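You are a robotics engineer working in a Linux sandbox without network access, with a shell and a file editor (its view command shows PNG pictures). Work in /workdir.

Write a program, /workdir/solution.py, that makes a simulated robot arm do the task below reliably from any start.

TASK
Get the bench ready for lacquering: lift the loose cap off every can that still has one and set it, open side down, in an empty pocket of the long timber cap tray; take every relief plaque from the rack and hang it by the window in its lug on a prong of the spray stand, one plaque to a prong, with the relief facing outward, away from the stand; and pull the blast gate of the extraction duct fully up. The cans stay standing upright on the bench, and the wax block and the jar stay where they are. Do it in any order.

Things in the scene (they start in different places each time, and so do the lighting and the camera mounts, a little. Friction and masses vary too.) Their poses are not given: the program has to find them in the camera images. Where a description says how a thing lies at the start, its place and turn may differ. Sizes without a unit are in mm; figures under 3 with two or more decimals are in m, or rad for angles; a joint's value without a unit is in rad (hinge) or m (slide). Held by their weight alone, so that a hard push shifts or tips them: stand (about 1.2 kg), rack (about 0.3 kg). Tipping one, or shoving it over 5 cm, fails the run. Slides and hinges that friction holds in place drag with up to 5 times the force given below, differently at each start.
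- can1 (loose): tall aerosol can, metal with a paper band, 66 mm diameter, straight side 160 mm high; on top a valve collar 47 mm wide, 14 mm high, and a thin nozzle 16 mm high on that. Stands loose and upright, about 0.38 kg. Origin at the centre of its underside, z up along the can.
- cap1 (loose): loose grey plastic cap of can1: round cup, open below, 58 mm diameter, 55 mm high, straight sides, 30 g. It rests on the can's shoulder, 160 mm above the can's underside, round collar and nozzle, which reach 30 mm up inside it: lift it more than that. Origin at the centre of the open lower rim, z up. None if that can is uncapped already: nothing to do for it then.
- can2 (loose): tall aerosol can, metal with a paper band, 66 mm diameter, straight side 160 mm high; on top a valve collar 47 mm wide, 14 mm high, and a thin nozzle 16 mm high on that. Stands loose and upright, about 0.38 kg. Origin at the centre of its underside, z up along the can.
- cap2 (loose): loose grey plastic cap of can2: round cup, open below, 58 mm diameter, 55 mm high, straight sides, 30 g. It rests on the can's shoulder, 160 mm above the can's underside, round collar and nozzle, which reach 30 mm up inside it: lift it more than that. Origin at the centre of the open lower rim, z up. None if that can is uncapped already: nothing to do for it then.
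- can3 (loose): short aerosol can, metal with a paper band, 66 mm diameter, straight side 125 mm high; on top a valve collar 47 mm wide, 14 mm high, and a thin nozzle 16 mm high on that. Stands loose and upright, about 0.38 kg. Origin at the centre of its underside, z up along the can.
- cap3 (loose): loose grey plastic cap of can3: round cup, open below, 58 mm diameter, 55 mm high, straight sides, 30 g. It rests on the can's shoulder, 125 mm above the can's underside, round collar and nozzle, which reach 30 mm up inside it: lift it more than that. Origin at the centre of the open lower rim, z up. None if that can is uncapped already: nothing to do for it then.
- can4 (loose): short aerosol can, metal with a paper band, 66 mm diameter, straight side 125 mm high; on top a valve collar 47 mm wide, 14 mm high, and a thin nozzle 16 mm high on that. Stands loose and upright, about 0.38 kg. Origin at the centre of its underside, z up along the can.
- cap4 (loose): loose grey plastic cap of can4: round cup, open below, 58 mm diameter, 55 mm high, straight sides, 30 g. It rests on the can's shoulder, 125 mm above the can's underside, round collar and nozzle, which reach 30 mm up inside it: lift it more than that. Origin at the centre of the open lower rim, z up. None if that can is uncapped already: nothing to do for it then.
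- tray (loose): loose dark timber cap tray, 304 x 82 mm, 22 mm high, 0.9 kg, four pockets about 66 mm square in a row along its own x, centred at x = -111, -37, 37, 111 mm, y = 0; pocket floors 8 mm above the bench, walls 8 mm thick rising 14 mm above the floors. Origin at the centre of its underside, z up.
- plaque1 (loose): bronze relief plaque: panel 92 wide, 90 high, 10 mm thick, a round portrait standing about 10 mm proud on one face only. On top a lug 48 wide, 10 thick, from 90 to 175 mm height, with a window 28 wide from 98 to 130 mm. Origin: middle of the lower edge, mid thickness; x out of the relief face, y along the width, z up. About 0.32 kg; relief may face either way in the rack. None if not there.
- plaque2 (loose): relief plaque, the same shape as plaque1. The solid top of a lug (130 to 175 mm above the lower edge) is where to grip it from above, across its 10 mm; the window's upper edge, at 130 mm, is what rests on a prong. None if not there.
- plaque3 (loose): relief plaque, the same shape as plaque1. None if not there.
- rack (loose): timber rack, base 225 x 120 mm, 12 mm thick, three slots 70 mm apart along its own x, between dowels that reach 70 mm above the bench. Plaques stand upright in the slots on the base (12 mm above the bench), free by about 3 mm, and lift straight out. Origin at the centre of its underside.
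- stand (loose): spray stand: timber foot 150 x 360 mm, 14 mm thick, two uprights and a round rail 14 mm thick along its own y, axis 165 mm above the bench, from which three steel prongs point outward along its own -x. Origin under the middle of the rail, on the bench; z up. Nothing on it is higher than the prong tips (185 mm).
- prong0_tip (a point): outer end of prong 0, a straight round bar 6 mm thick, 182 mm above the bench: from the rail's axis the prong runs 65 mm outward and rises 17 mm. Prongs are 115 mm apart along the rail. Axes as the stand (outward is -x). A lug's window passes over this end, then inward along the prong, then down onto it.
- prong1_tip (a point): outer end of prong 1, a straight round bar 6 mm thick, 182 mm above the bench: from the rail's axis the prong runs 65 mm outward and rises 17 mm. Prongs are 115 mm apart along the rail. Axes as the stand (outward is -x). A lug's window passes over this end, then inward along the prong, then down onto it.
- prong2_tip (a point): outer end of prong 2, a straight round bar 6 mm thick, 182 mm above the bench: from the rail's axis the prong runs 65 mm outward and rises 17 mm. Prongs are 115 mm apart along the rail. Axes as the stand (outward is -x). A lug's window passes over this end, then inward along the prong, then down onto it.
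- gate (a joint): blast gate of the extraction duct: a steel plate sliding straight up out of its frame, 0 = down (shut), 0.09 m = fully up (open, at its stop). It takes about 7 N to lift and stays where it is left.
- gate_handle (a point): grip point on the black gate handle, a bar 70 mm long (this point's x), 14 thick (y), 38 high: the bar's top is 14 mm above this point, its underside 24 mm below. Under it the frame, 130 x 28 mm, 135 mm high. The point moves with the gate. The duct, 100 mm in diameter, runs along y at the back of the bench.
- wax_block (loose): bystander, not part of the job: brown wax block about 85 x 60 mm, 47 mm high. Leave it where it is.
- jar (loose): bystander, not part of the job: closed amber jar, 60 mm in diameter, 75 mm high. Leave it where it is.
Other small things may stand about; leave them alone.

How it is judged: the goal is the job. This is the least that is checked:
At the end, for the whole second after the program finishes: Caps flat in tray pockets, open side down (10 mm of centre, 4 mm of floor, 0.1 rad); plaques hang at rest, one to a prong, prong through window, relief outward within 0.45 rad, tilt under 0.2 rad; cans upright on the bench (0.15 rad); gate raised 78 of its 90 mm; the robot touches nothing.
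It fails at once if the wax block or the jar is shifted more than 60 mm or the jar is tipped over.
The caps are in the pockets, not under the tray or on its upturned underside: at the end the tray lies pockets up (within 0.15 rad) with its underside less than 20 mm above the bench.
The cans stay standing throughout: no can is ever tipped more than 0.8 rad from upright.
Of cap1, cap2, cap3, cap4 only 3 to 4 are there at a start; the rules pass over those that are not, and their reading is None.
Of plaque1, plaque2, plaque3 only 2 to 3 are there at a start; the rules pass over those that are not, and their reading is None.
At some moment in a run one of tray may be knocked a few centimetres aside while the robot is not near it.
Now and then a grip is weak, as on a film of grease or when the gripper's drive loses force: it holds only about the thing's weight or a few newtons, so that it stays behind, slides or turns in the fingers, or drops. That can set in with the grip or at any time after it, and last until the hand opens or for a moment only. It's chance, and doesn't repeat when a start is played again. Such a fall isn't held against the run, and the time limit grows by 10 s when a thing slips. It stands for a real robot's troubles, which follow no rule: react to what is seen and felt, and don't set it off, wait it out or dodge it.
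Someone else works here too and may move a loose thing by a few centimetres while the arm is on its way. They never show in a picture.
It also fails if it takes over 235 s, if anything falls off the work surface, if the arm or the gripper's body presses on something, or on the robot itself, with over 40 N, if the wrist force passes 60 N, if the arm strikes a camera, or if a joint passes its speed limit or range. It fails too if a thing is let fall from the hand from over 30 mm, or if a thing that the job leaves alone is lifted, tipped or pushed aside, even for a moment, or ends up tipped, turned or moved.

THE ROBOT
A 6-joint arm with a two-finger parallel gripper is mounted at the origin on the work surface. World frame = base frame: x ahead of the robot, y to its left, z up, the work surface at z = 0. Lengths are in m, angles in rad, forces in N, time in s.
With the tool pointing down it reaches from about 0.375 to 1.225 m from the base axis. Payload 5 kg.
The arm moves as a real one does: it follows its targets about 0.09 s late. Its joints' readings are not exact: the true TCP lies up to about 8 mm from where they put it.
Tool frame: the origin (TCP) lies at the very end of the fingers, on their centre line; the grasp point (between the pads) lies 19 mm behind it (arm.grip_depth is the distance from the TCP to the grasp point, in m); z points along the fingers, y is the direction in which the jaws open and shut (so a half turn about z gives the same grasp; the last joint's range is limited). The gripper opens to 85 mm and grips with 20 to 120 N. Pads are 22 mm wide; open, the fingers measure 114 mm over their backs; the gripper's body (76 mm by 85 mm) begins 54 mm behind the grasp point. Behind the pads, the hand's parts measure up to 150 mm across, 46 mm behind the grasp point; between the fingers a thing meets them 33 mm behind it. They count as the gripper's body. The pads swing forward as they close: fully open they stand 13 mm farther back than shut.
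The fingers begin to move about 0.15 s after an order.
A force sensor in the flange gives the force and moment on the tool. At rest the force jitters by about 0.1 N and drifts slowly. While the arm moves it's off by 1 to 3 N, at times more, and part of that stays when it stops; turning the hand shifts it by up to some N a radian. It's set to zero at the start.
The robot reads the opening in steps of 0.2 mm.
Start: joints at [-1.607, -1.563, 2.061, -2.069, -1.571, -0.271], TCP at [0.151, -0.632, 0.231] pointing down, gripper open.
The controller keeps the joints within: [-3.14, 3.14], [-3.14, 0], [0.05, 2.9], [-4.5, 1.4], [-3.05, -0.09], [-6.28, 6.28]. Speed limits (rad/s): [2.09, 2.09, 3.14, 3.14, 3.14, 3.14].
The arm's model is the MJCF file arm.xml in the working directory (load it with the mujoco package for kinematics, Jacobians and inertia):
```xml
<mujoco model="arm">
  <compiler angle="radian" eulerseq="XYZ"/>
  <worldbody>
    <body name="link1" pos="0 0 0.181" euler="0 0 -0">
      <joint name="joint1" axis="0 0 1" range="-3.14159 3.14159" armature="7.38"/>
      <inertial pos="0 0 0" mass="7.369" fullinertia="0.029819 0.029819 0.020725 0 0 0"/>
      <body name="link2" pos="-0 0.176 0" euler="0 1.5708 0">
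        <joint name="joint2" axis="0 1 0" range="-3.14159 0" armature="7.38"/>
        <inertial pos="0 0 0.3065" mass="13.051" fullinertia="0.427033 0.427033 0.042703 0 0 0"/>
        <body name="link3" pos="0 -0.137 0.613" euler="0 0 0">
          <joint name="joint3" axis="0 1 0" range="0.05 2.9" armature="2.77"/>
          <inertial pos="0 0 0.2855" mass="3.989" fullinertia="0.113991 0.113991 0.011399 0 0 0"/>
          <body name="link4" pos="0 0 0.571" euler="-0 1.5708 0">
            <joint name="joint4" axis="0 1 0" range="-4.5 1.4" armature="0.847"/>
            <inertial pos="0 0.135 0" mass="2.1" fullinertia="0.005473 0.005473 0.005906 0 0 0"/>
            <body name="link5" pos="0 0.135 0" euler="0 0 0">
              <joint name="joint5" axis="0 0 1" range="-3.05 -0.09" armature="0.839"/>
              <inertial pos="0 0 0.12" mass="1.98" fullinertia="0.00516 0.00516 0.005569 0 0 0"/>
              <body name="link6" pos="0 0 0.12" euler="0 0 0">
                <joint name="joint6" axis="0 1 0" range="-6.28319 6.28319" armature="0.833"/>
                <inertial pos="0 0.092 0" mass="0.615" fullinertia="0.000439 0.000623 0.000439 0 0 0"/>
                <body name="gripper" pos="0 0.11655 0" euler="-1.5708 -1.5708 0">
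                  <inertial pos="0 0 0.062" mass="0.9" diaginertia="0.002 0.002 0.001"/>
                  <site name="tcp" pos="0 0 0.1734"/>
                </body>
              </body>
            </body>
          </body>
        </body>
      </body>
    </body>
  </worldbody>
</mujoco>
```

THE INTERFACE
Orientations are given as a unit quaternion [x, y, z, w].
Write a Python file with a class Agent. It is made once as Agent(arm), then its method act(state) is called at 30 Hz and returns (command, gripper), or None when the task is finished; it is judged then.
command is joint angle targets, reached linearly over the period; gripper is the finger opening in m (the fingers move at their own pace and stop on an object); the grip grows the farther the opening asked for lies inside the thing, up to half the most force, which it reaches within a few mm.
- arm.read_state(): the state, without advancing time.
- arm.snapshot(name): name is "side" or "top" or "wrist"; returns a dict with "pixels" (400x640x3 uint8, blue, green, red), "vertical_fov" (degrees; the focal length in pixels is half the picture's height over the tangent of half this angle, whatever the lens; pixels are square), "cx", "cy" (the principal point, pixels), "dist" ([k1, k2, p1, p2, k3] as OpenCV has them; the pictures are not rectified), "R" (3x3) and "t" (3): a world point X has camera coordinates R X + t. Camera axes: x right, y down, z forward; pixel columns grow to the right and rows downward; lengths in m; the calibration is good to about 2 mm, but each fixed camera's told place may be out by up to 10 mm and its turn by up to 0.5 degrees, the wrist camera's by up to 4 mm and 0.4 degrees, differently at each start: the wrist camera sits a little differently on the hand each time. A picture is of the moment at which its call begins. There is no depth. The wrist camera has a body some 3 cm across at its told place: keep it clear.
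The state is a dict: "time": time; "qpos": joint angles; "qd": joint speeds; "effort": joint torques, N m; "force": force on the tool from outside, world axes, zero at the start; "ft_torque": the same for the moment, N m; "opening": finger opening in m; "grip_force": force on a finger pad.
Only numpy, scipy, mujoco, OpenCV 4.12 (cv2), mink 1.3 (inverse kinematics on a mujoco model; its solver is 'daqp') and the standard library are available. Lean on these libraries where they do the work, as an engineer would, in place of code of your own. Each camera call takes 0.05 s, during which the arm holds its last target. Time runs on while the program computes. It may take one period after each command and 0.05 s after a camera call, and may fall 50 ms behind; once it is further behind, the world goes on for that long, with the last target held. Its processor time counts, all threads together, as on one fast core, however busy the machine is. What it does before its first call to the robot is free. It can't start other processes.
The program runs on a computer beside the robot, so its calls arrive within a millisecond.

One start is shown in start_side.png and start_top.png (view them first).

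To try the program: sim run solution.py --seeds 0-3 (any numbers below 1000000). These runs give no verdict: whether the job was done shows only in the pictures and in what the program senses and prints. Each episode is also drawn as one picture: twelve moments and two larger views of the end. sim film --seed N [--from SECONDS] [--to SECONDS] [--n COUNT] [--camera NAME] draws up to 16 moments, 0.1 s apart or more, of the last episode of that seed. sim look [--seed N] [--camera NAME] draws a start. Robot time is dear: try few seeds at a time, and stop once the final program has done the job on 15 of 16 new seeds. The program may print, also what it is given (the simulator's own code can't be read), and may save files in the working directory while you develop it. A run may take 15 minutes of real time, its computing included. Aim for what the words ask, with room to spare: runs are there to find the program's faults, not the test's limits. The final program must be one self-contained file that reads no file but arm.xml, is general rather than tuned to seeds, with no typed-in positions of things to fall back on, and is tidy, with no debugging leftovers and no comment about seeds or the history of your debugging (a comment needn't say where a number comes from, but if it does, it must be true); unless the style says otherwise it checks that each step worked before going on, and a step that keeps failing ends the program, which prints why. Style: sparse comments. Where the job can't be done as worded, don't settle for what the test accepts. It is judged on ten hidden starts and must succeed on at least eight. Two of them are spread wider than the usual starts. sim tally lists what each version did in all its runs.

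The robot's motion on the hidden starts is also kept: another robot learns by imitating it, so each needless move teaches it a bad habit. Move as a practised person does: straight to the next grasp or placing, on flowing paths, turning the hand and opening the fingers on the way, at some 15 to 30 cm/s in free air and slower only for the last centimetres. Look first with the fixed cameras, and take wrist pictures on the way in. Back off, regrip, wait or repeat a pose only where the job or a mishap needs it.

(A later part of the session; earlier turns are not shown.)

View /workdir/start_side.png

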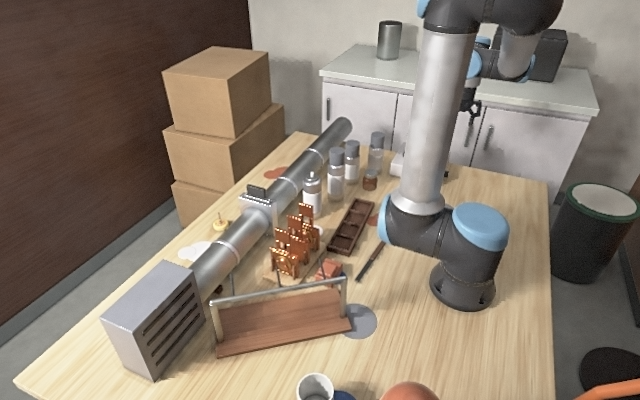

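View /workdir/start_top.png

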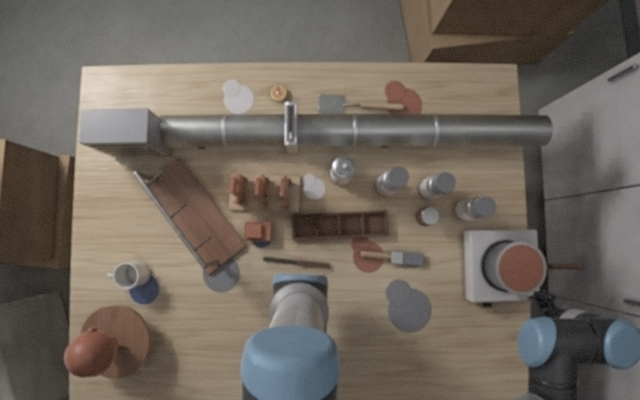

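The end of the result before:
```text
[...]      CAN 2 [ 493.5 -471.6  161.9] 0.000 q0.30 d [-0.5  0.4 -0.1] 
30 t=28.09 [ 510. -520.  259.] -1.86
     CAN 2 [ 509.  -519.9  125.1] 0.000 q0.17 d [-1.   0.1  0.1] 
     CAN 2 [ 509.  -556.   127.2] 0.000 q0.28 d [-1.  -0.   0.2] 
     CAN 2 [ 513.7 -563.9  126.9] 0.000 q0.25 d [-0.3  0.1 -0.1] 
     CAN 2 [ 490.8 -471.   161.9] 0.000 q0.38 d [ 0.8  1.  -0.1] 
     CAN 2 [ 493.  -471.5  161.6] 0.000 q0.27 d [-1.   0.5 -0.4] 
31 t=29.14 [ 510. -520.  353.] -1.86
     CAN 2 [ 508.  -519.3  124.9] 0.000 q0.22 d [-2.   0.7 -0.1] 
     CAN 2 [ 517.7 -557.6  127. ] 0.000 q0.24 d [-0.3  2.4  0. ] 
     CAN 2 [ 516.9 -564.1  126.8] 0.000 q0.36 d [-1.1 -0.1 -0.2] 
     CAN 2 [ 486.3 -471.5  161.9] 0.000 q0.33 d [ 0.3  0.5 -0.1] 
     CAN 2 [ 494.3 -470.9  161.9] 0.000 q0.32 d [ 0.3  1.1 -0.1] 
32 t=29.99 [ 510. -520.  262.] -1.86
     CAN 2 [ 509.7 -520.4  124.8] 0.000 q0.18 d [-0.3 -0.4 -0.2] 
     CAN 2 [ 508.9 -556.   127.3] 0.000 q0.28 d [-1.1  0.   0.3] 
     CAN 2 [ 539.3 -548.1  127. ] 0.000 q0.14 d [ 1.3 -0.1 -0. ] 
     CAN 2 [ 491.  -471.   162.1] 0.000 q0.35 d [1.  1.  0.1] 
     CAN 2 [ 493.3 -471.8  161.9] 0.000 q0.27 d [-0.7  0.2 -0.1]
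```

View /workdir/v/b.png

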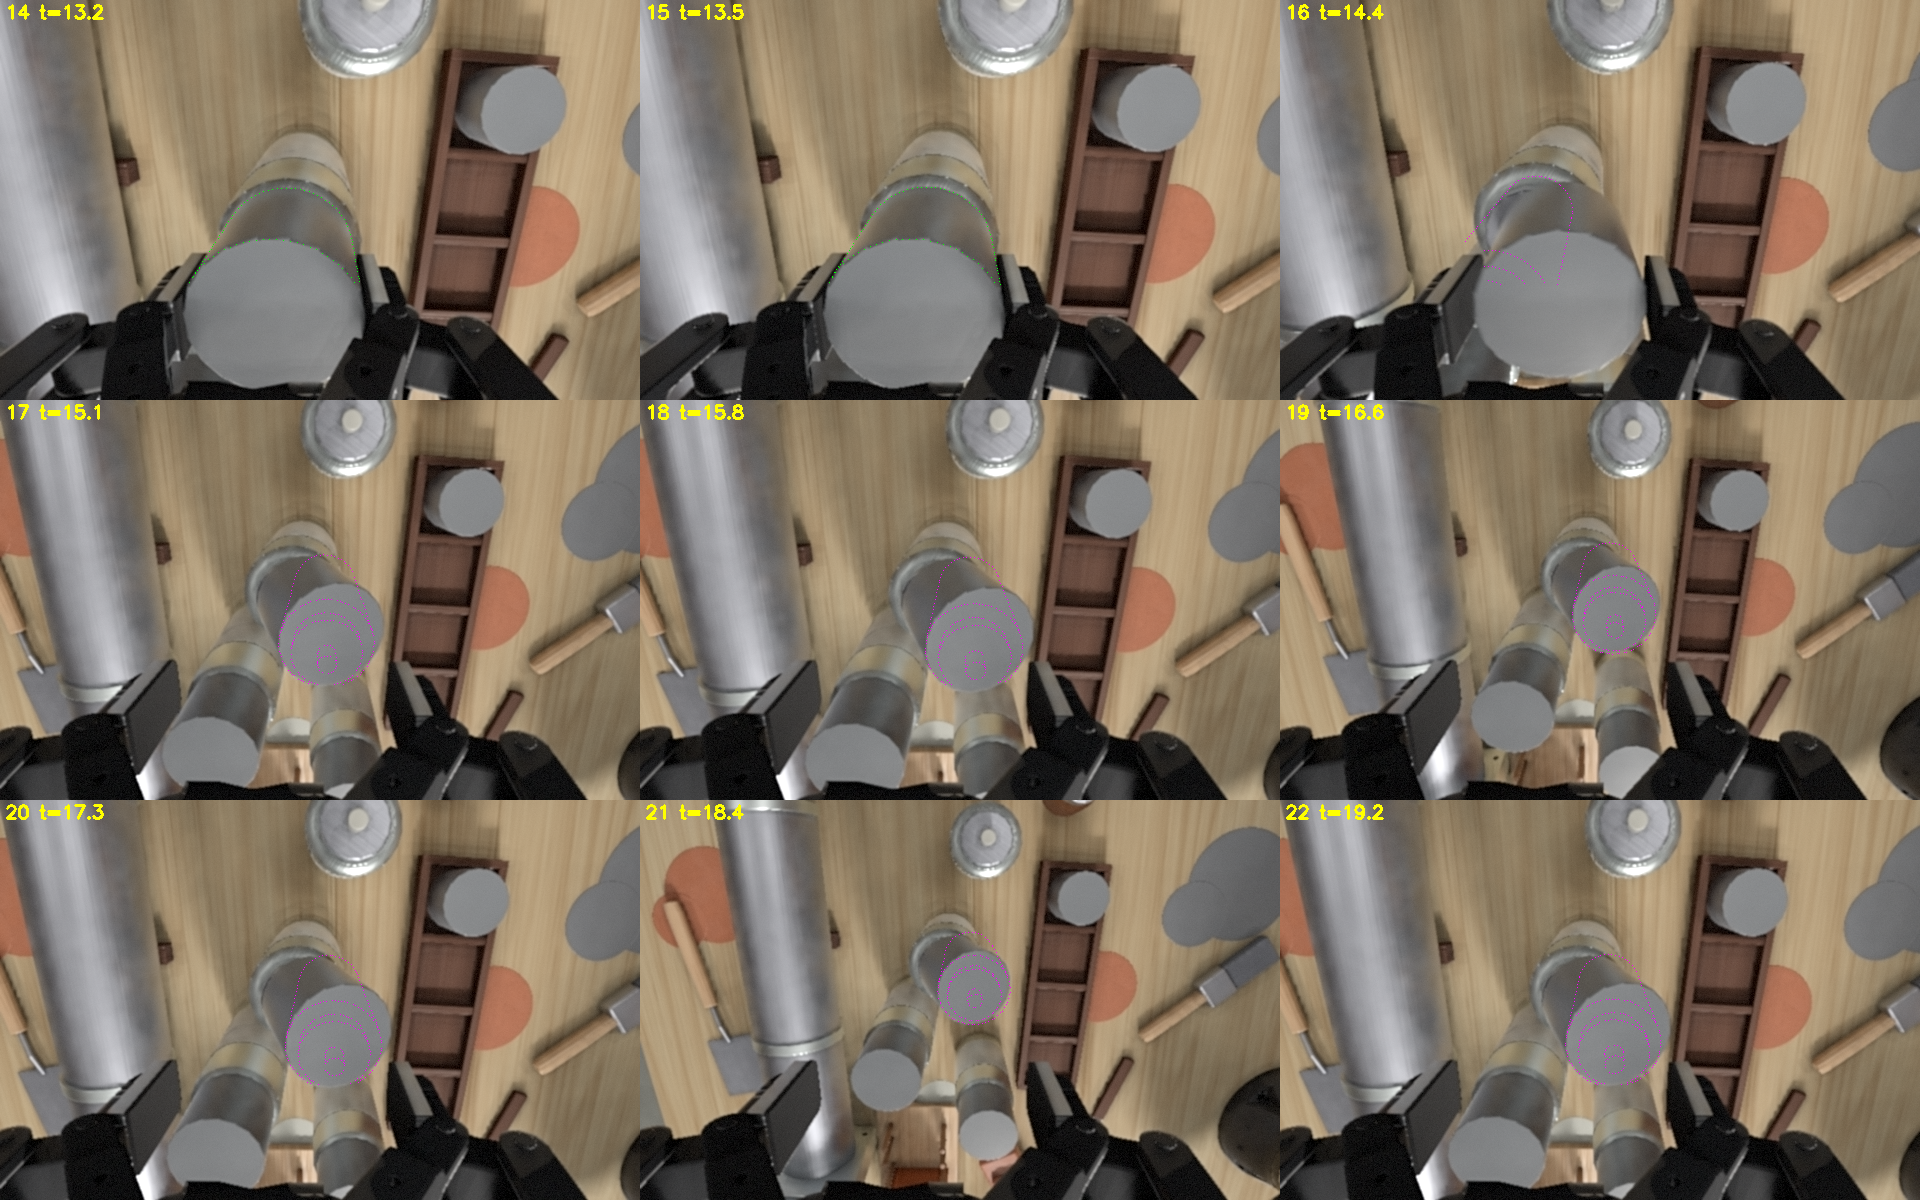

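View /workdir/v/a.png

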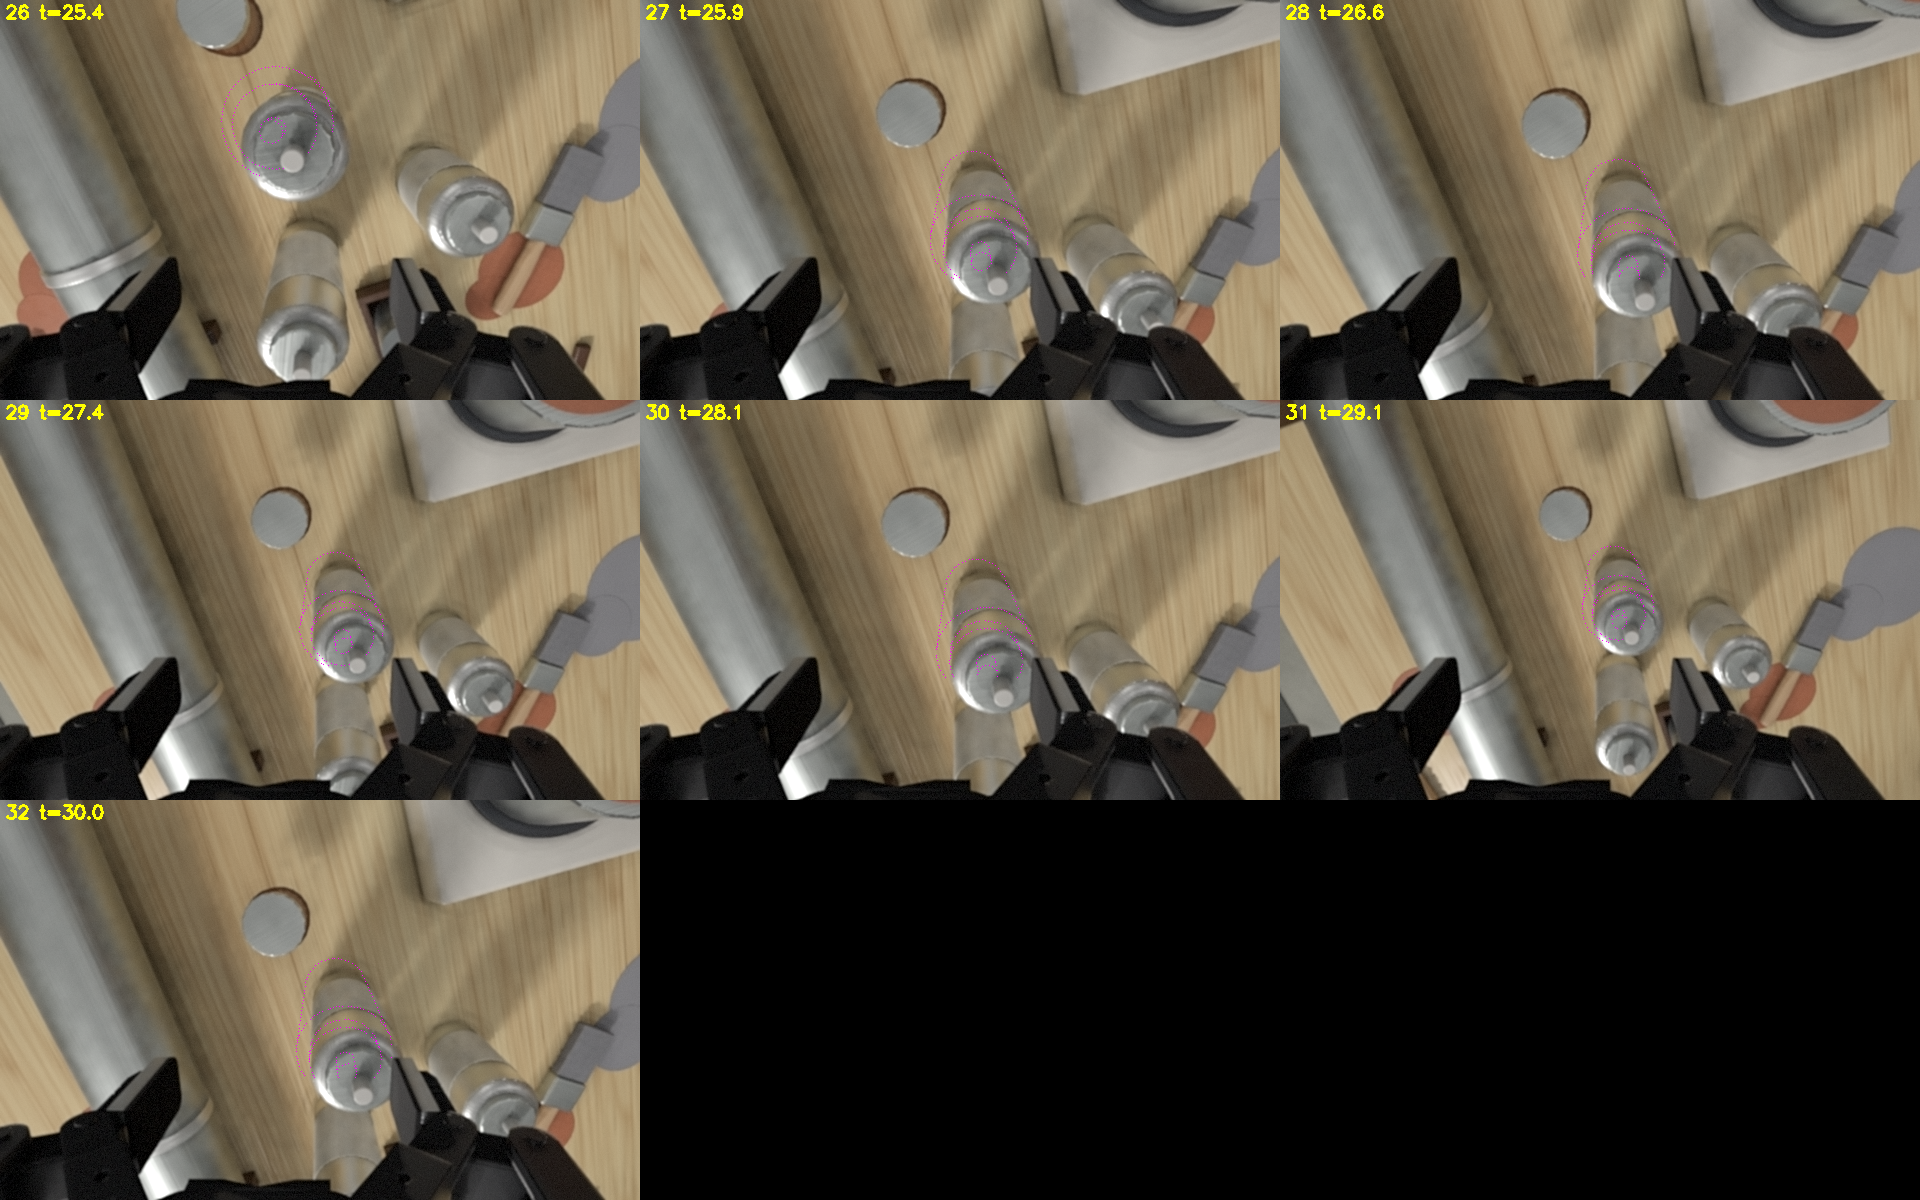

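```bash
cd /workdir && python show.py c85d fi 26 44 | cut -c1-110 | head -70; cp v/a.png v/b.png;  python show.py 2480 fi 19 30 | cut -c1-110 | head -40; python show.py 2480 t 28 29
```

View /workdir/v/b.png

View /workdir/v/a.png

```text
27 t=26.77 [566. -64. 182.] -1.60
     held CAP [  0.9   0.5 -15.6] tilt [0.001 0.001] q0.63
28 t=27.05 [565. -64. 187.] -1.60
     held CAP [  1.2   0.4 -15.5] tilt [-0.001  0.001] q0.68
29 t=27.53 [520. -59. 221.] -1.60
     held CAP [  1.    0.3 -15.6] tilt [-0.002  0.001] q0.84
     TRAY 11 [ 433.5 -146.8    5.8] 1.632 q0.29 d [-0.7  1.7 -0.2] 
     TRAY 11 [ 433.6 -155.6    6. ] 1.627 q0.18 d [-1.1  0.8 -0.1] 
     TRAY 11 [ 433.1 -140.3    5.4] 1.631 q0.37 d [-0.7  0.2 -0.7] 
     TRAY 11 [ 432.  -131.8    5.1] 1.624 q0.52 d [-1.3  0.6 -0.9] 
     TRAY 11 [ 433.1 -140.3    5.4] 1.631 q0.37 d [-0.7  0.2 -0.7] 
     TRAY 11 [ 431.9 -124.1    5.8] 1.628 q0.39 d [-1.   0.3 -0.3] 
     TRAY 11 [ 435.9 -205.5    5.9] 1.628 q0.48 d [ 0.6 -1.1 -0.2] 
     TRAY 11 [ 436.5 -213.7    5.9] 1.631 q0.32 d [ 0.8 -1.2 -0.1] 
     TRAY 11 [ 434.9 -197.5    6. ] 1.624 q0.36 d [ 0.1 -1.  -0. ] 
30 t=28.28 [427. -23.  98.] -1.60
     held CAP [  1.2   0.3 -15.5] tilt [-0.003  0.001] q0.78
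     TRAY 11 [ 433.  -129.4    4.6] 1.625 q0.40 d [-0.9  0.3 -1.5] 
     TRAY 11 [ 433.5 -137.     4.6] 1.627 q0.35 d [-0.8  0.7 -1.4] 
     TRAY 11 [ 432.7 -122.4    4.6] 1.626 q0.33 d [-0.8 -0.6 -1.5] 
     TRAY 11 [ 433.  -129.4    4.6] 1.625 q0.40 d [-0.9  0.3 -1.5] 
     TRAY 11 [ 433.5 -137.     4.6] 1.627 q0.35 d [-0.8  0.7 -1.4] 
     TRAY 11 [ 432.7 -122.4    4.6] 1.626 q0.33 d [-0.8 -0.6 -1.5] 
     TRAY 11 [ 437.1 -204.5    4.8] 1.626 q0.40 d [-0.7 -0.9 -1.3] 
     TRAY 11 [ 437.5 -213.1    4.8] 1.624 q0.40 d [-0.8 -1.5 -1.3] 
     TRAY 11 [ 436.8 -196.3    4.9] 1.628 q0.34 d [-0.6 -0.7 -1.2] 
     TRAY 11 [428.8 -55.8   4.9] 1.629 q0.37 d [ 0.9  0.1 -1.1] 
     TRAY 11 [429.3 -63.2   4.9] 1.629 q0.33 d [ 0.9  0.7 -1.2] 
     TRAY 11 [428.4 -48.5   4.9] 1.628 q0.34 d [ 0.9 -0.5 -1.2] 
31 t=29.13 [426. -20.  87.] -1.60
     held CAP [  1.2   0.4 -15.5] tilt [-0.003  0.001] q0.70
     TRAY 11 [ 433.7 -132.3    5.2] 1.624 q0.47 d [-0.3 -0.6 -0.9] 
     TRAY 11 [ 434.1 -140.3    5.4] 1.625 q0.31 d [-0.3 -0.6 -0.7] 
     TRAY 11 [ 433.2 -123.4    5.4] 1.625 q0.36 d [-0.4  0.3 -0.7] 
     TRAY 11 [ 433.7 -132.3    5.2] 1.624 q0.47 d [-0.3 -0.6 -0.9] 
     TRAY 11 [ 434.1 -140.3    5.4] 1.625 q0.31 d [-0.3 -0.6 -0.7] 
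     TRAY 11 [ 433.2 -123.4    5.4] 1.625 q0.36 d [-0.4  0.3 -0.7] 
     TRAY 11 [ 437.6 -206.2    5.3] 1.625 q0.48 d [-0.3 -0.6 -0.7] 
     TRAY 11 [ 438.2 -214.2    5.4] 1.626 q0.30 d [-0.2 -0.6 -0.7] 
     TRAY 11 [ 437.  -197.5    5.4] 1.623 q0.38 d [-0.5  0.2 -0.7] 
     TRAY 11 [429.6 -57.5   5.4] 1.625 q0.40 d [-0.4  0.3 -0.7] 
     TRAY 11 [430.1 -66.4   5.3] 1.624 q0.28 d [-0.3 -0.6 -0.7] 
     TRAY 11 [429.2 -49.5   5.4] 1.625 q0.35 d [-0.4  0.4 -0.7] 
32 t=30.18 [426. -20. 135.] -1.60
     held CAP [  1.1   0.4 -15.5] tilt [-0.002  0.001] q0.73
     TRAY 11 [ 433.5 -132.     4.9] 1.622 q0.61 d [-0.5 -0.2 -1.1] 
     TRAY 11 [ 433.9 -140.     5.2] 1.622 q0.43 d [-0.5 -0.2 -0.9] 
     TRAY 11 [ 433.  -123.6    5.2] 1.622 q0.43 d [-0.5  0.1 -0.9] 
33 t=30.80 [427. -20.  91.] -1.60
     held CAP [  1.2   0.3 -15.5] tilt [-0.003  0.001] q0.78
     TRAY 11 [ 433.3 -129.6    4.4] 1.625 q0.44 d [-0.   0.4 -1.6] 
     TRAY 11 [ 433.8 -137.2    4.4] 1.626 q0.36 d [ 0.1  0.8 -1.7] 
     TRAY 11 [ 433.  -121.8    4.4] 1.625 q0.31 d [ 0.   0.2 -1.7] 
     TRAY 11 [ 433.3 -129.6    4.4] 1.625 q0.44 d [-0.   0.4 -1.6] 
     TRAY 11 [ 433.8 -137.2    4.4] 1.626 q0.36 d [ 0.1  0.8 -1.7] 
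     TRAY 11 [ 433.  -121.8    4.4] 1.625 q0.31 d [ 0.   0.2 -1.7] 
     TRAY 11 [ 437.6 -206.3    4.5] 1.625 q0.50 d [ 0.3 -0.5 -1.6] 
     TRAY 11 [ 438.  -214.6    4.7] 1.625 q0.35 d [ 0.3 -0.7 -1.3] 
     TRAY 11 [ 437.1 -198.3    4.6] 1.625 q0.36 d [ 0.2 -0.4 -1.5] 
     TRAY 11 [429.3 -55.5   4.5] 1.624 q0.44 d [-0.2  0.6 -1.6] 
     TRAY 11 [429.8 -63.5   4.4] 1.626 q0.34 d [-0.2  0.6 -1.6] 
     TRAY 11 [429.  -47.9   4.3] 1.625 q0.29 d [-0.2  0.2 -1.8] 
34 t=32.02 [428. -20. 184.] -1.60
     held CAP [  1.1   0.4 -15.5] tilt [-0.002  0.001] q0.77
     TRAY 11 [ 432.9 -128.8    6.1] 1.624 q0.58 d [-0.5  1.1  0. ] 
     TRAY 11 [ 433.6 -139.3    6. ] 1.625 q0.45 d [-0.2 -1.4 -0.1] 
     TRAY 11 [ 432.8 -123.3    5.7] 1.624 q0.44 d [-0.1 -1.3 -0.4] 
35 t=32.80 [426. -17.  93.] -1.60
     held CAP [  1.1   0.3 -15.5] tilt [-0.002  0.001] q0.74
     TRAY 11 [ 433.3 -129.     4.5] 1.626 q0.49 d [ 0.4 -0.1 -1.6] 
19 t=19.26 [ 556. -252.  153.] -1.34
     held CAP [  0.5   0.1 -16.2] tilt [-0.002  0.001] q0.52
     held CAP [  0.9   0.1 -15.8] tilt [-0.006  0.001] q0.54
20 t=20.77 [ 439. -130.   97.] -1.34
     held CAP [  0.6   0.2 -16.4] tilt [-0.001  0.001] q0.70
     TRAY 11 [ 448.8 -172.7    5.8] 1.498 q0.24 d [ 1.5 -0.4 -0.7] 
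     TRAY 11 [ 448.2 -180.6    5.8] 1.498 q0.23 d [ 1.3 -0.3 -0.7] 
     TRAY 11 [ 449.3 -164.6    5.8] 1.497 q0.22 d [ 1.7 -0.3 -0.7] 
     TRAY 11 [ 447.2 -194.4    5.7] 1.497 q0.42 d [ 0.8 -0.1 -0.8] 
     TRAY 11 [ 446.6 -201.6    5.8] 1.496 q0.44 d [ 0.9  0.7 -0.8] 
     TRAY 11 [ 447.7 -186.9    5.8] 1.498 q0.31 d [ 0.7 -0.6 -0.8] 
     TRAY 11 [ 452.6 -120.5    5.7] 1.497 q0.37 d [-0.1  0.1 -0.8] 
     TRAY 11 [ 452.1 -128.2    5.8] 1.497 q0.38 d [ 0.   0.4 -0.7] 
     TRAY 11 [ 453.1 -113.1    5.7] 1.497 q0.29 d [-0.2 -0.5 -0.8] 
21 t=21.56 [ 439. -130.   88.] -1.34
     held CAP [  0.6   0.2 -16.4] tilt [-0.001  0.001] q0.68
     TRAY 11 [ 448.7 -172.2    5.8] 1.497 q0.27 d [ 1.5  0.1 -0.8] 
     TRAY 11 [ 448.1 -180.1    5.8] 1.497 q0.25 d [ 1.3  0.2 -0.7] 
     TRAY 11 [ 449.3 -164.7    5.9] 1.497 q0.23 d [ 1.7 -0.5 -0.6] 
     TRAY 11 [ 447.6 -187.5    5.8] 1.497 q0.33 d [ 0.6 -1.2 -0.7] 
     TRAY 11 [ 447.1 -194.3    5.8] 1.497 q0.37 d [ 0.7 -0.  -0.7] 
     TRAY 11 [ 448.3 -178.2    5.8] 1.497 q0.28 d [ 0.6  0.1 -0.7] 
     TRAY 11 [454.4 -96.8   5.8] 1.496 q0.30 d [-0.4 -0.1 -0.7] 
     TRAY 11 [ 453.8 -104.5    5.8] 1.497 q0.25 d [-0.3  0.1 -0.7] 
     TRAY 11 [454.9 -88.9   5.8] 1.497 q0.22 d [-0.5 -0.2 -0.7] 
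22 t=22.54 [ 439. -130.  136.] -1.34
     held CAP [  0.6   0.3 -16.4] tilt [-0.002  0.001] q0.75
     TRAY 11 [ 447.1 -180.2    6.7] 1.524 q0.17 d [0.6 0.1 0.2] 
     TRAY 11 [ 446.9 -188.2    6.8] 1.519 q0.18 d [0.7 0.  0.3] 
     TRAY 11 [ 447.  -172.6    6.6] 1.528 q0.14 d [ 0.1 -0.4  0.1] 
     TRAY 11 [ 447.2 -196.4    6.1] 1.496 q0.29 d [ 1.  -0.1 -0.4] 
     TRAY 11 [ 446.6 -203.8    6. ] 1.495 q0.41 d [ 1.1  0.5 -0.5] 
     TRAY 11 [ 447.8 -188.9    6.2] 1.496 q0.26 d [ 0.9 -0.6 -0.3] 
     TRAY 11 [ 452.6 -124.7    6.1] 1.495 q0.40 d [ 0.3 -0.2 -0.5] 
     TRAY 11 [ 452.  -133.     5.9] 1.495 q0.60 d [ 0.3 -0.5 -0.6] 
     TRAY 11 [ 453.2 -116.3    6.2] 1.496 q0.27 d [ 0.2  0.3 -0.4] 
23 t=23.32 [ 439. -130.   92.] -1.34
     held CAP [  0.6   0.2 -16.4] tilt [-0.002  0.001] q0.71
     TRAY 11 [ 448.8 -172.6    5.7] 1.498 q0.25 d [ 1.6 -0.3 -0.8] 
     TRAY 11 [ 448.2 -180.7    5.8] 1.498 q0.25 d [ 1.3 -0.5 -0.7] 
28.07 [ 443.8 -240.6  100.5] -1.21 tz90.1 F [ 0.3 -0.1 -1.6] o58.2/58.1 g20.0 cpu33 26 approach>look>check_load
28.11 [ 443.8 -241.5   97.8] -1.21 tz88.1 F [-0.1 -0.3  0.5] o58.2/58.1 g20.0 cpu19 21 look>locate_tray>fit
28.14 [ 443.9 -242.3   94.9] -1.21 tz87.7 F [ 0.4 -0.2 -0.5] o58.2/58.1 g20.0 cpu24 10 look>locate_tray>fit
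28.18 [ 443.8 -242.9   92.1] -1.21 tz88.9 F [ 0.2  0.8 -1.6] o58.2/58.1 g20.0 cpu41 6 approach>look>locate_tray
28.21 [ 443.7 -243.2   90. ] -1.21 tz90.7 F [ 0.1  1.1 -1.8] o58.2/58.1 g20.0 cpu12 3 look>locate_tray>fit
28.24 [ 443.6 -243.4   89. ] -1.21 tz92.3 F [ 0.1  0.6 -1.5] o58.2/58.1 g20.0 cpu24 1 look>locate_tray>fit
28.27 [ 443.5 -243.5   89.1] -1.21 tz92.8 F [ 0.1  0.3 -0.5] o58.2/58.1 g20.0 cpu11 1 look>locate_tray>fit
28.31 [ 443.5 -243.6   90. ] -1.21 tz91.8 F [-0.2  0.9 -0.4] o58.2/58.1 g20.0 cpu24 1 look>locate_tray>fit
28.34 [ 443.7 -243.7   91.1] -1.21 tz89.5 F [-0.9  0.9  1.6] o58.2/58.1 g20.0 cpu14 1 look>locate_tray>fit
28.38 [ 443.9 -244.    91.7] -1.21 tz86.4 F [-0.1  0.9  1.6] o58.2/58.1 g20.0 cpu26 1 look>locate_tray>fit
28.41 [ 444.  -244.1   91.3] -1.21 tz83.1 F [-0.6  0.3  1. ] o58.2/58.1 g20.0 cpu0 1 approach>pause>until
28.44 [ 444.1 -244.1   89.8] -1.21 tz79.9 F [-0.2 -0.1  0.3] o58.2/58.1 g20.0 cpu0 1 approach>pause>until
28.48 [ 444.1 -244.1   87.5] -1.21 tz76.9 F [ 0.1 -0.5  0.4] o58.2/58.1 g20.0 cpu0 1 approach>pause>until
28.51 [ 444.  -244.1   84.7] -1.21 tz73.9 F [0.8 0.6 1.8] o58.2/58.1 g20.3 cpu0 1 approach>pause>until
28.54 [ 444.5 -244.6   82.3] -1.21 tz70.9 F [-8.4  6.4 42.6] o58.2/58.2 g23.4 cpu77 1 approach>look>check_load
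28.62 [ 445.1 -245.7   77.4] -1.21 tz67.9 F [-11.1   3.2  50. ] o58.2/58.2 g27.5 cpu137 1 look>locate_tray>fit
28.66 [ 445.2 -245.9   75.9] -1.21 tz64.9 F [-13.2   2.5  52.8] o58.2/58.2 g28.7 cpu26 0 look>locate_tray>fit
28.69 [ 445.4 -246.2   73.9] -1.21 tz61.9 F [-14.1   1.1  55.7] o58.2/58.2 g30.3 cpu50 0 approach>look>locate_tray
28.73 [ 445.5 -246.5   71.6] -1.21 tz59.2 F [-13.8   0.2  57.1] o58.2/58.2 g32.1 cpu14 0 look>locate_tray>fit
28.76 [ 445.7 -246.7   69. ] -1.21 tz56.8 F [-15.1  -0.8  60.3] o58.2/58.3 g34.1 cpu23 0 look>locate_tray>fit
```

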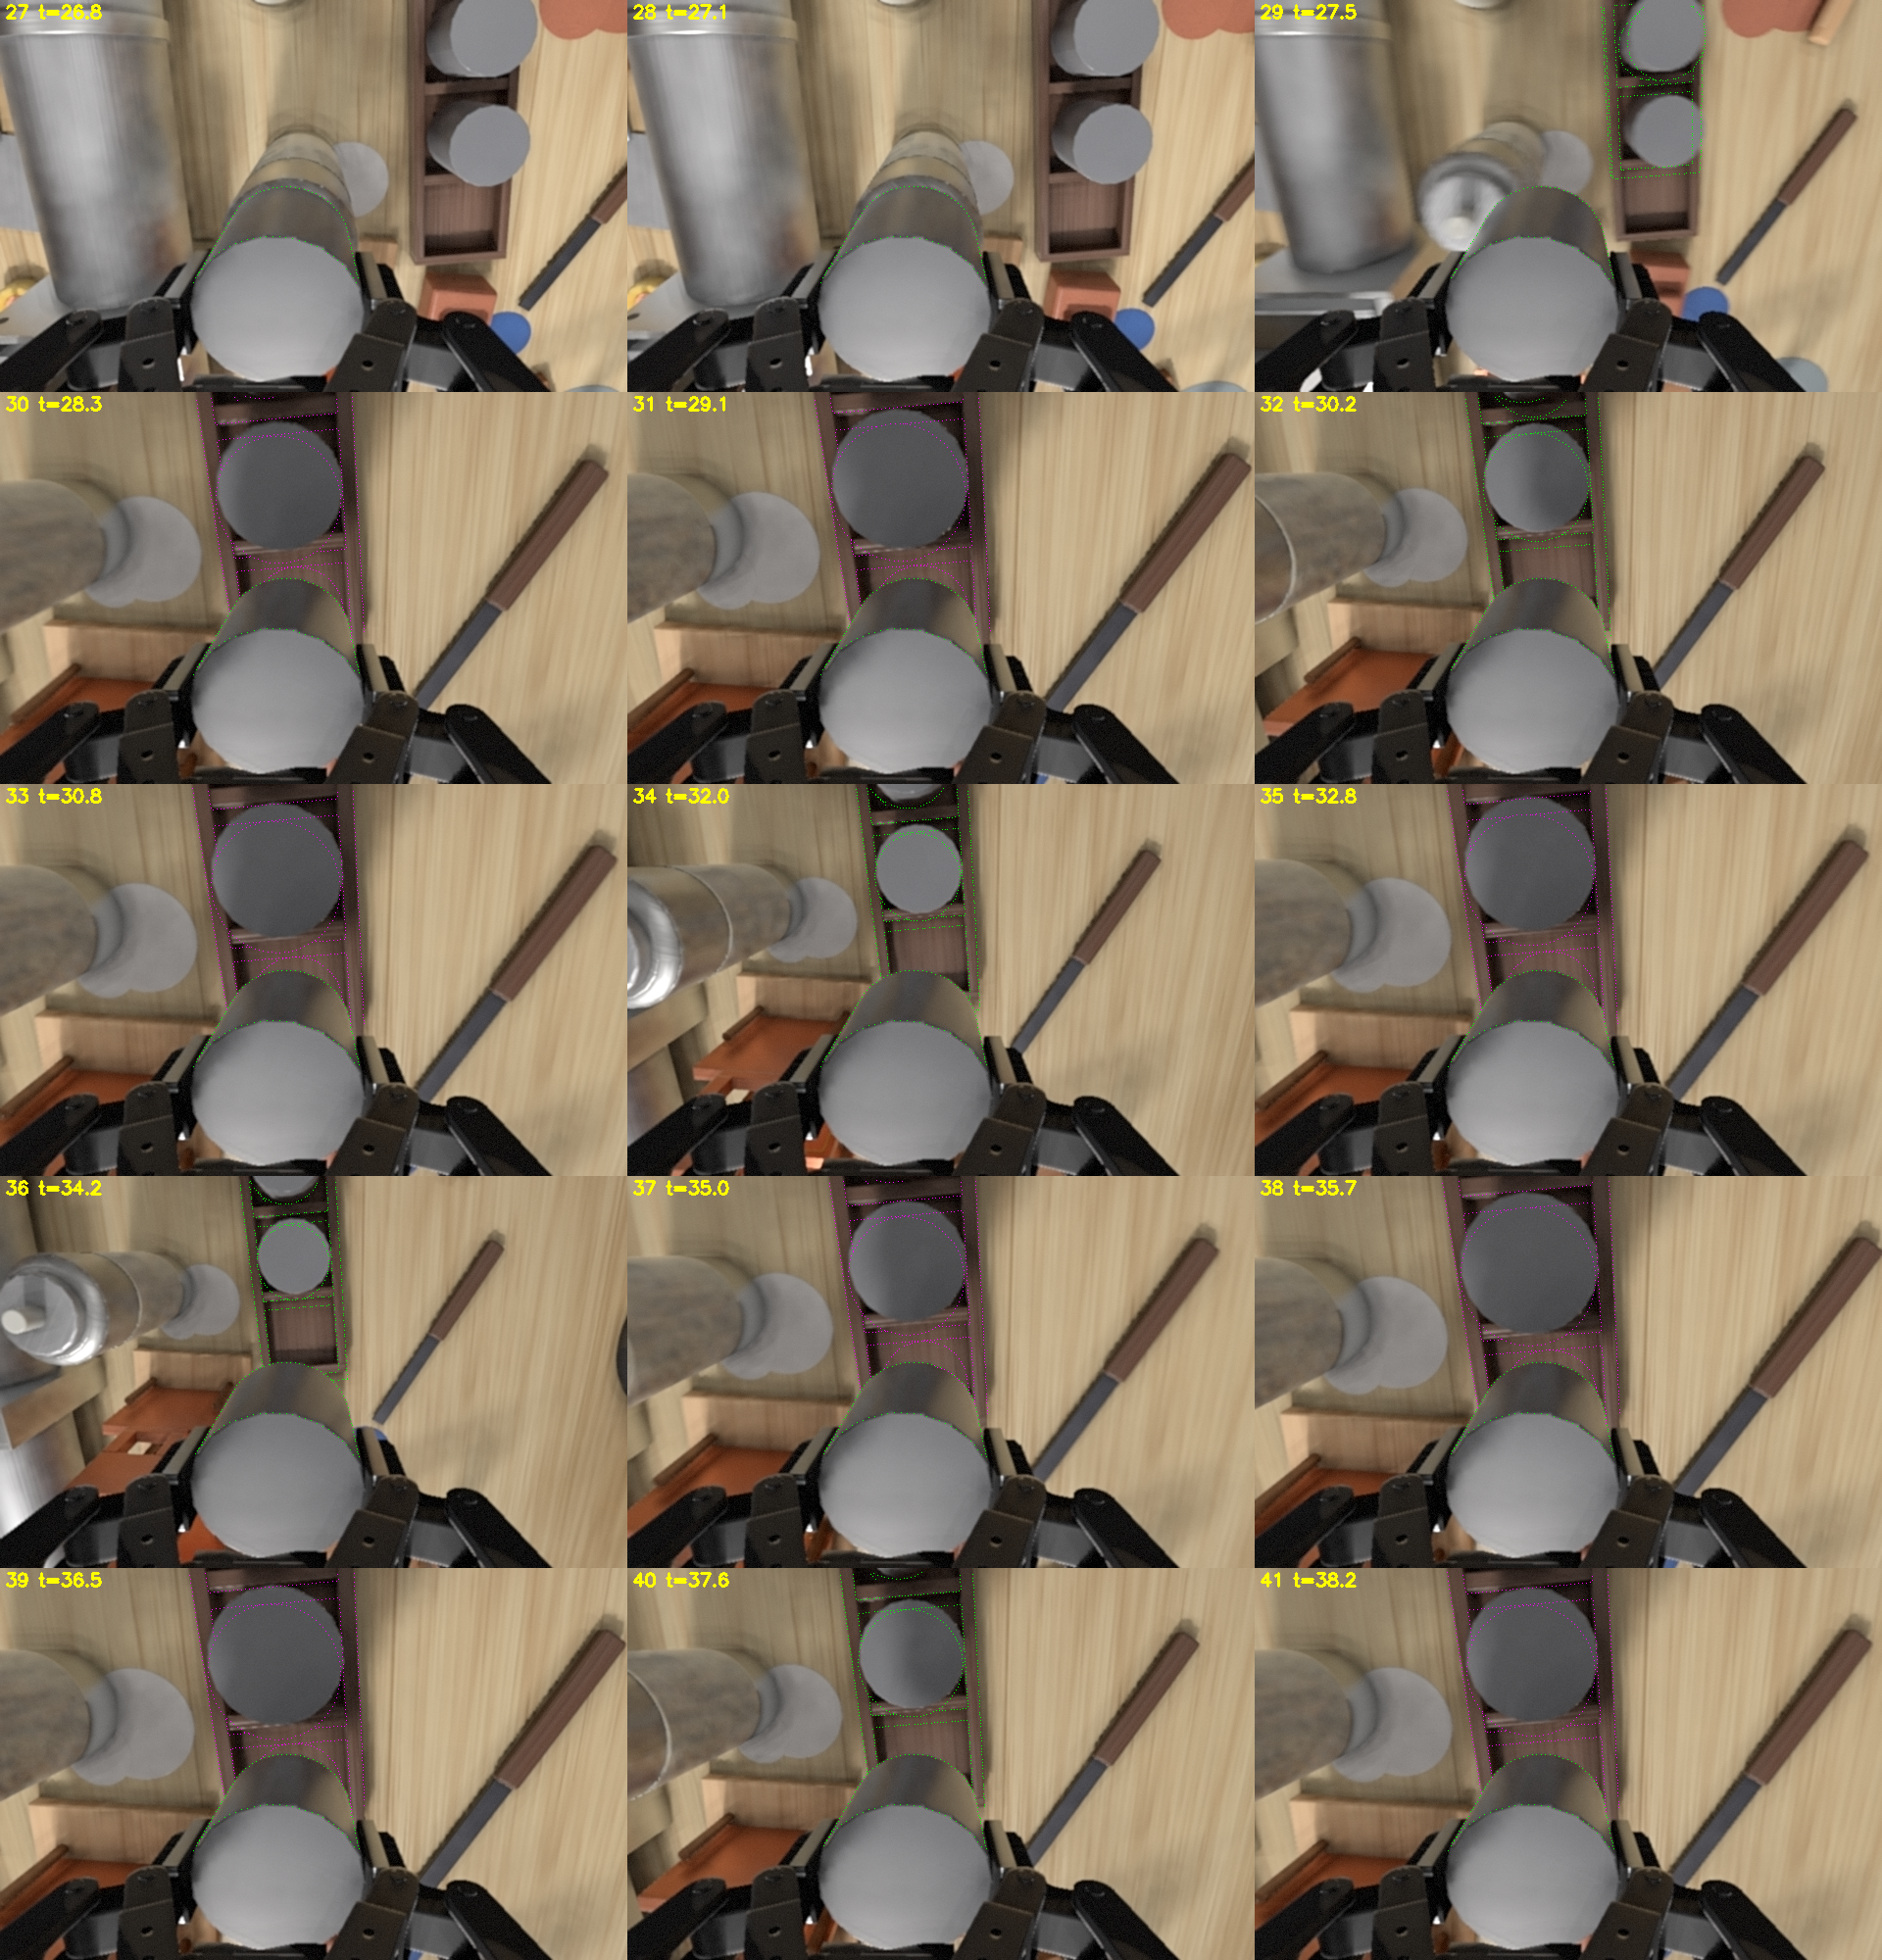

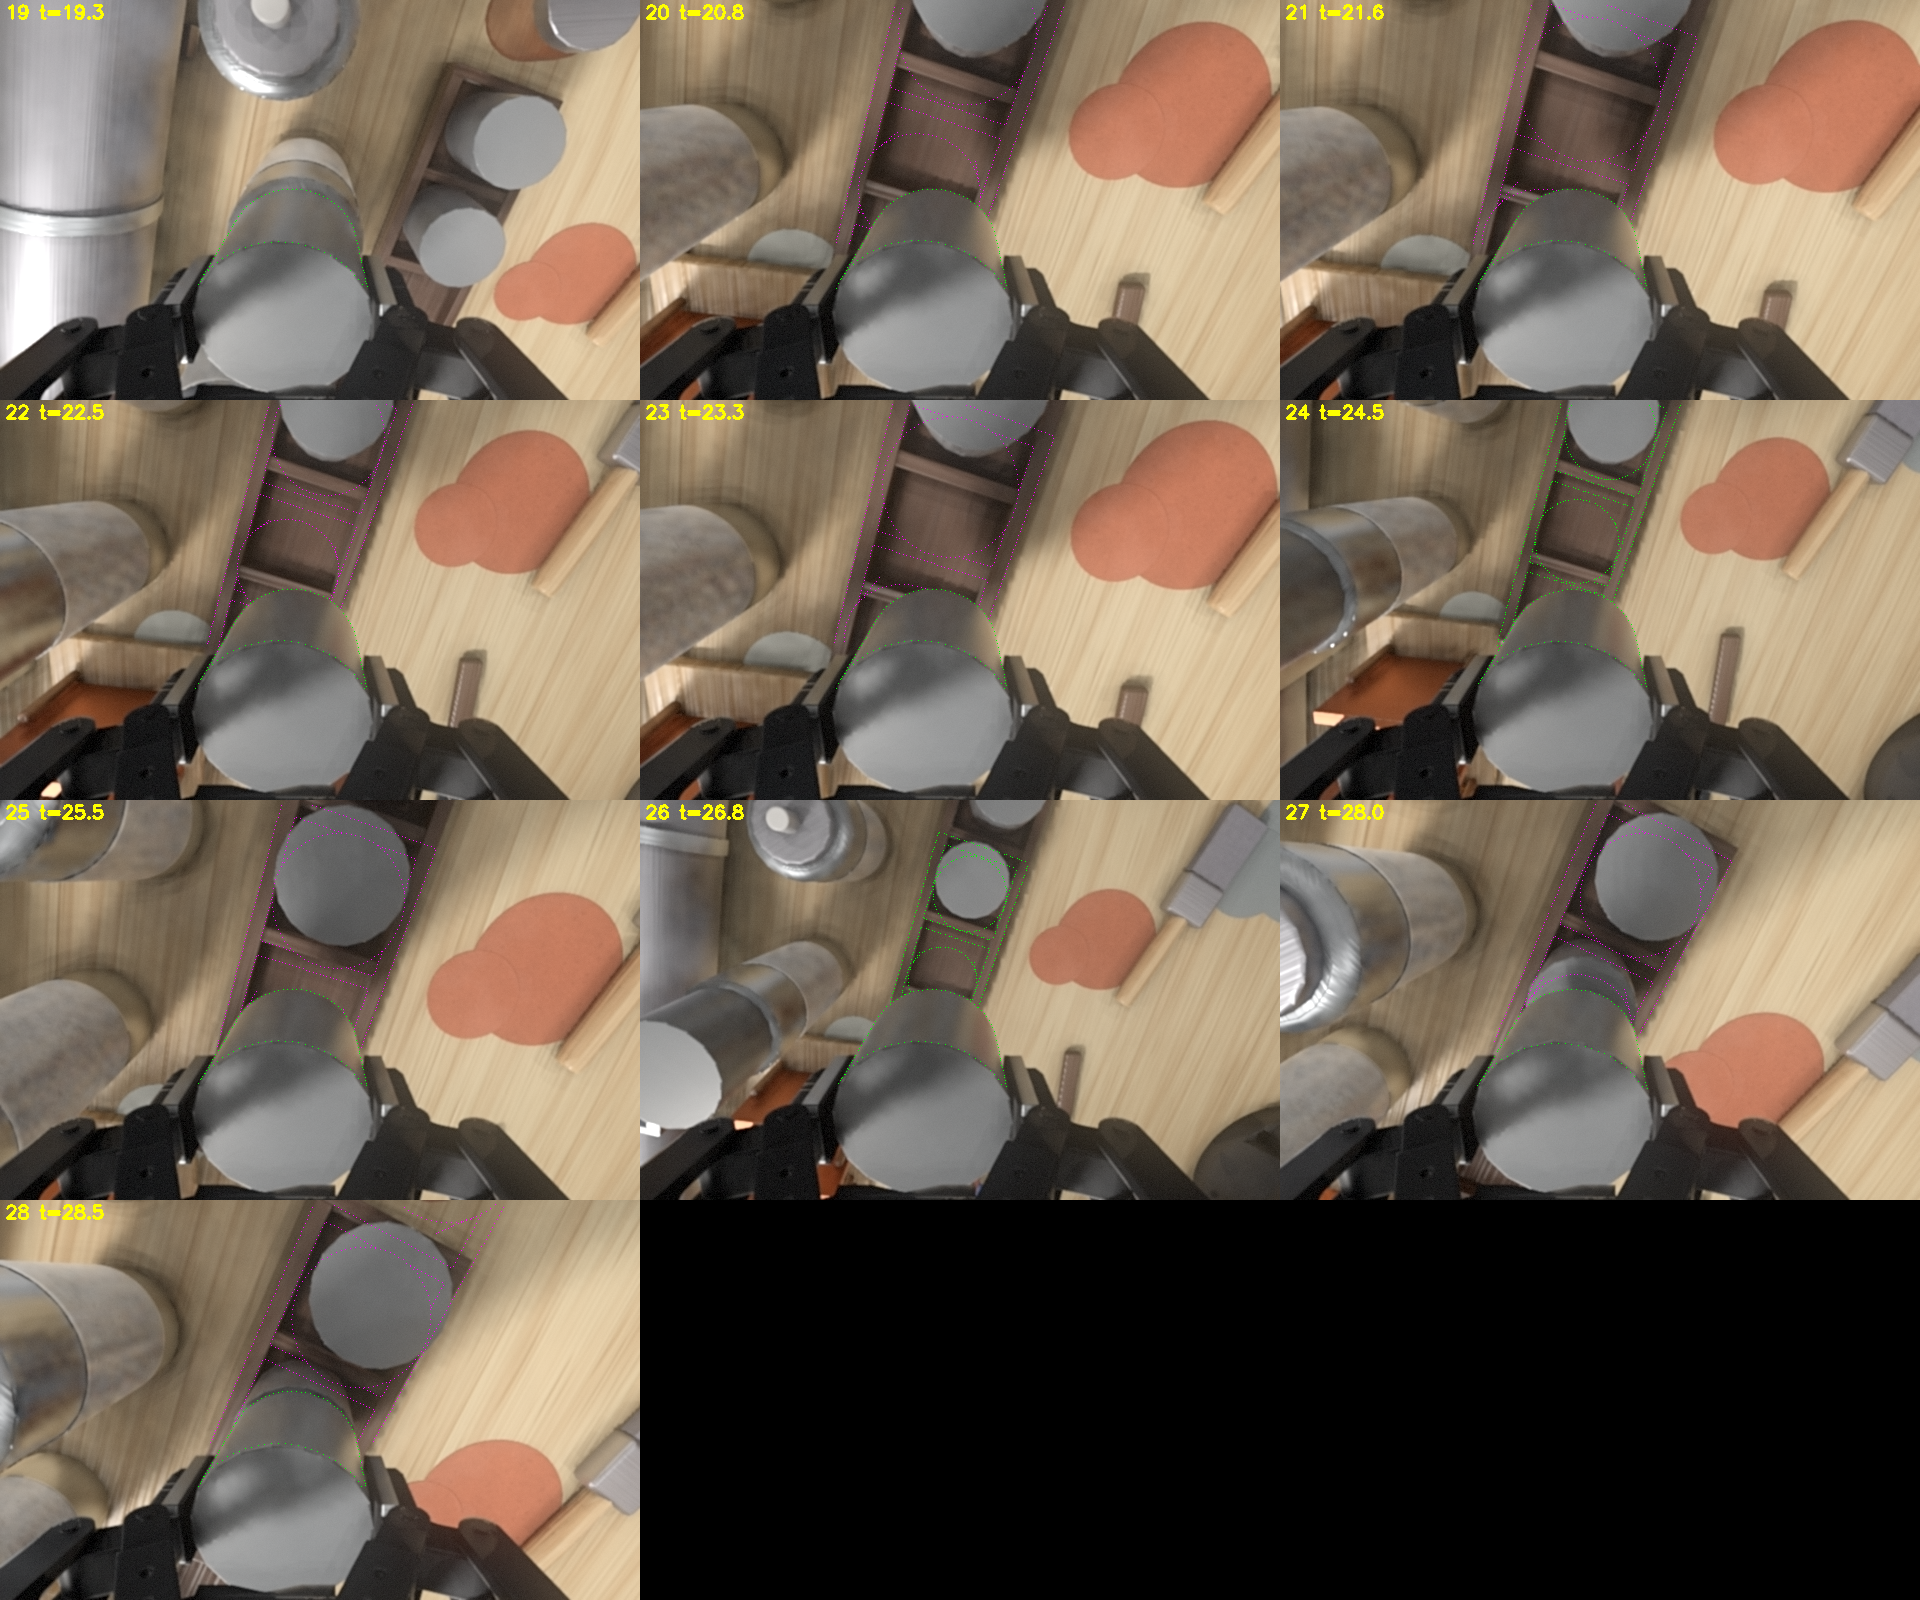

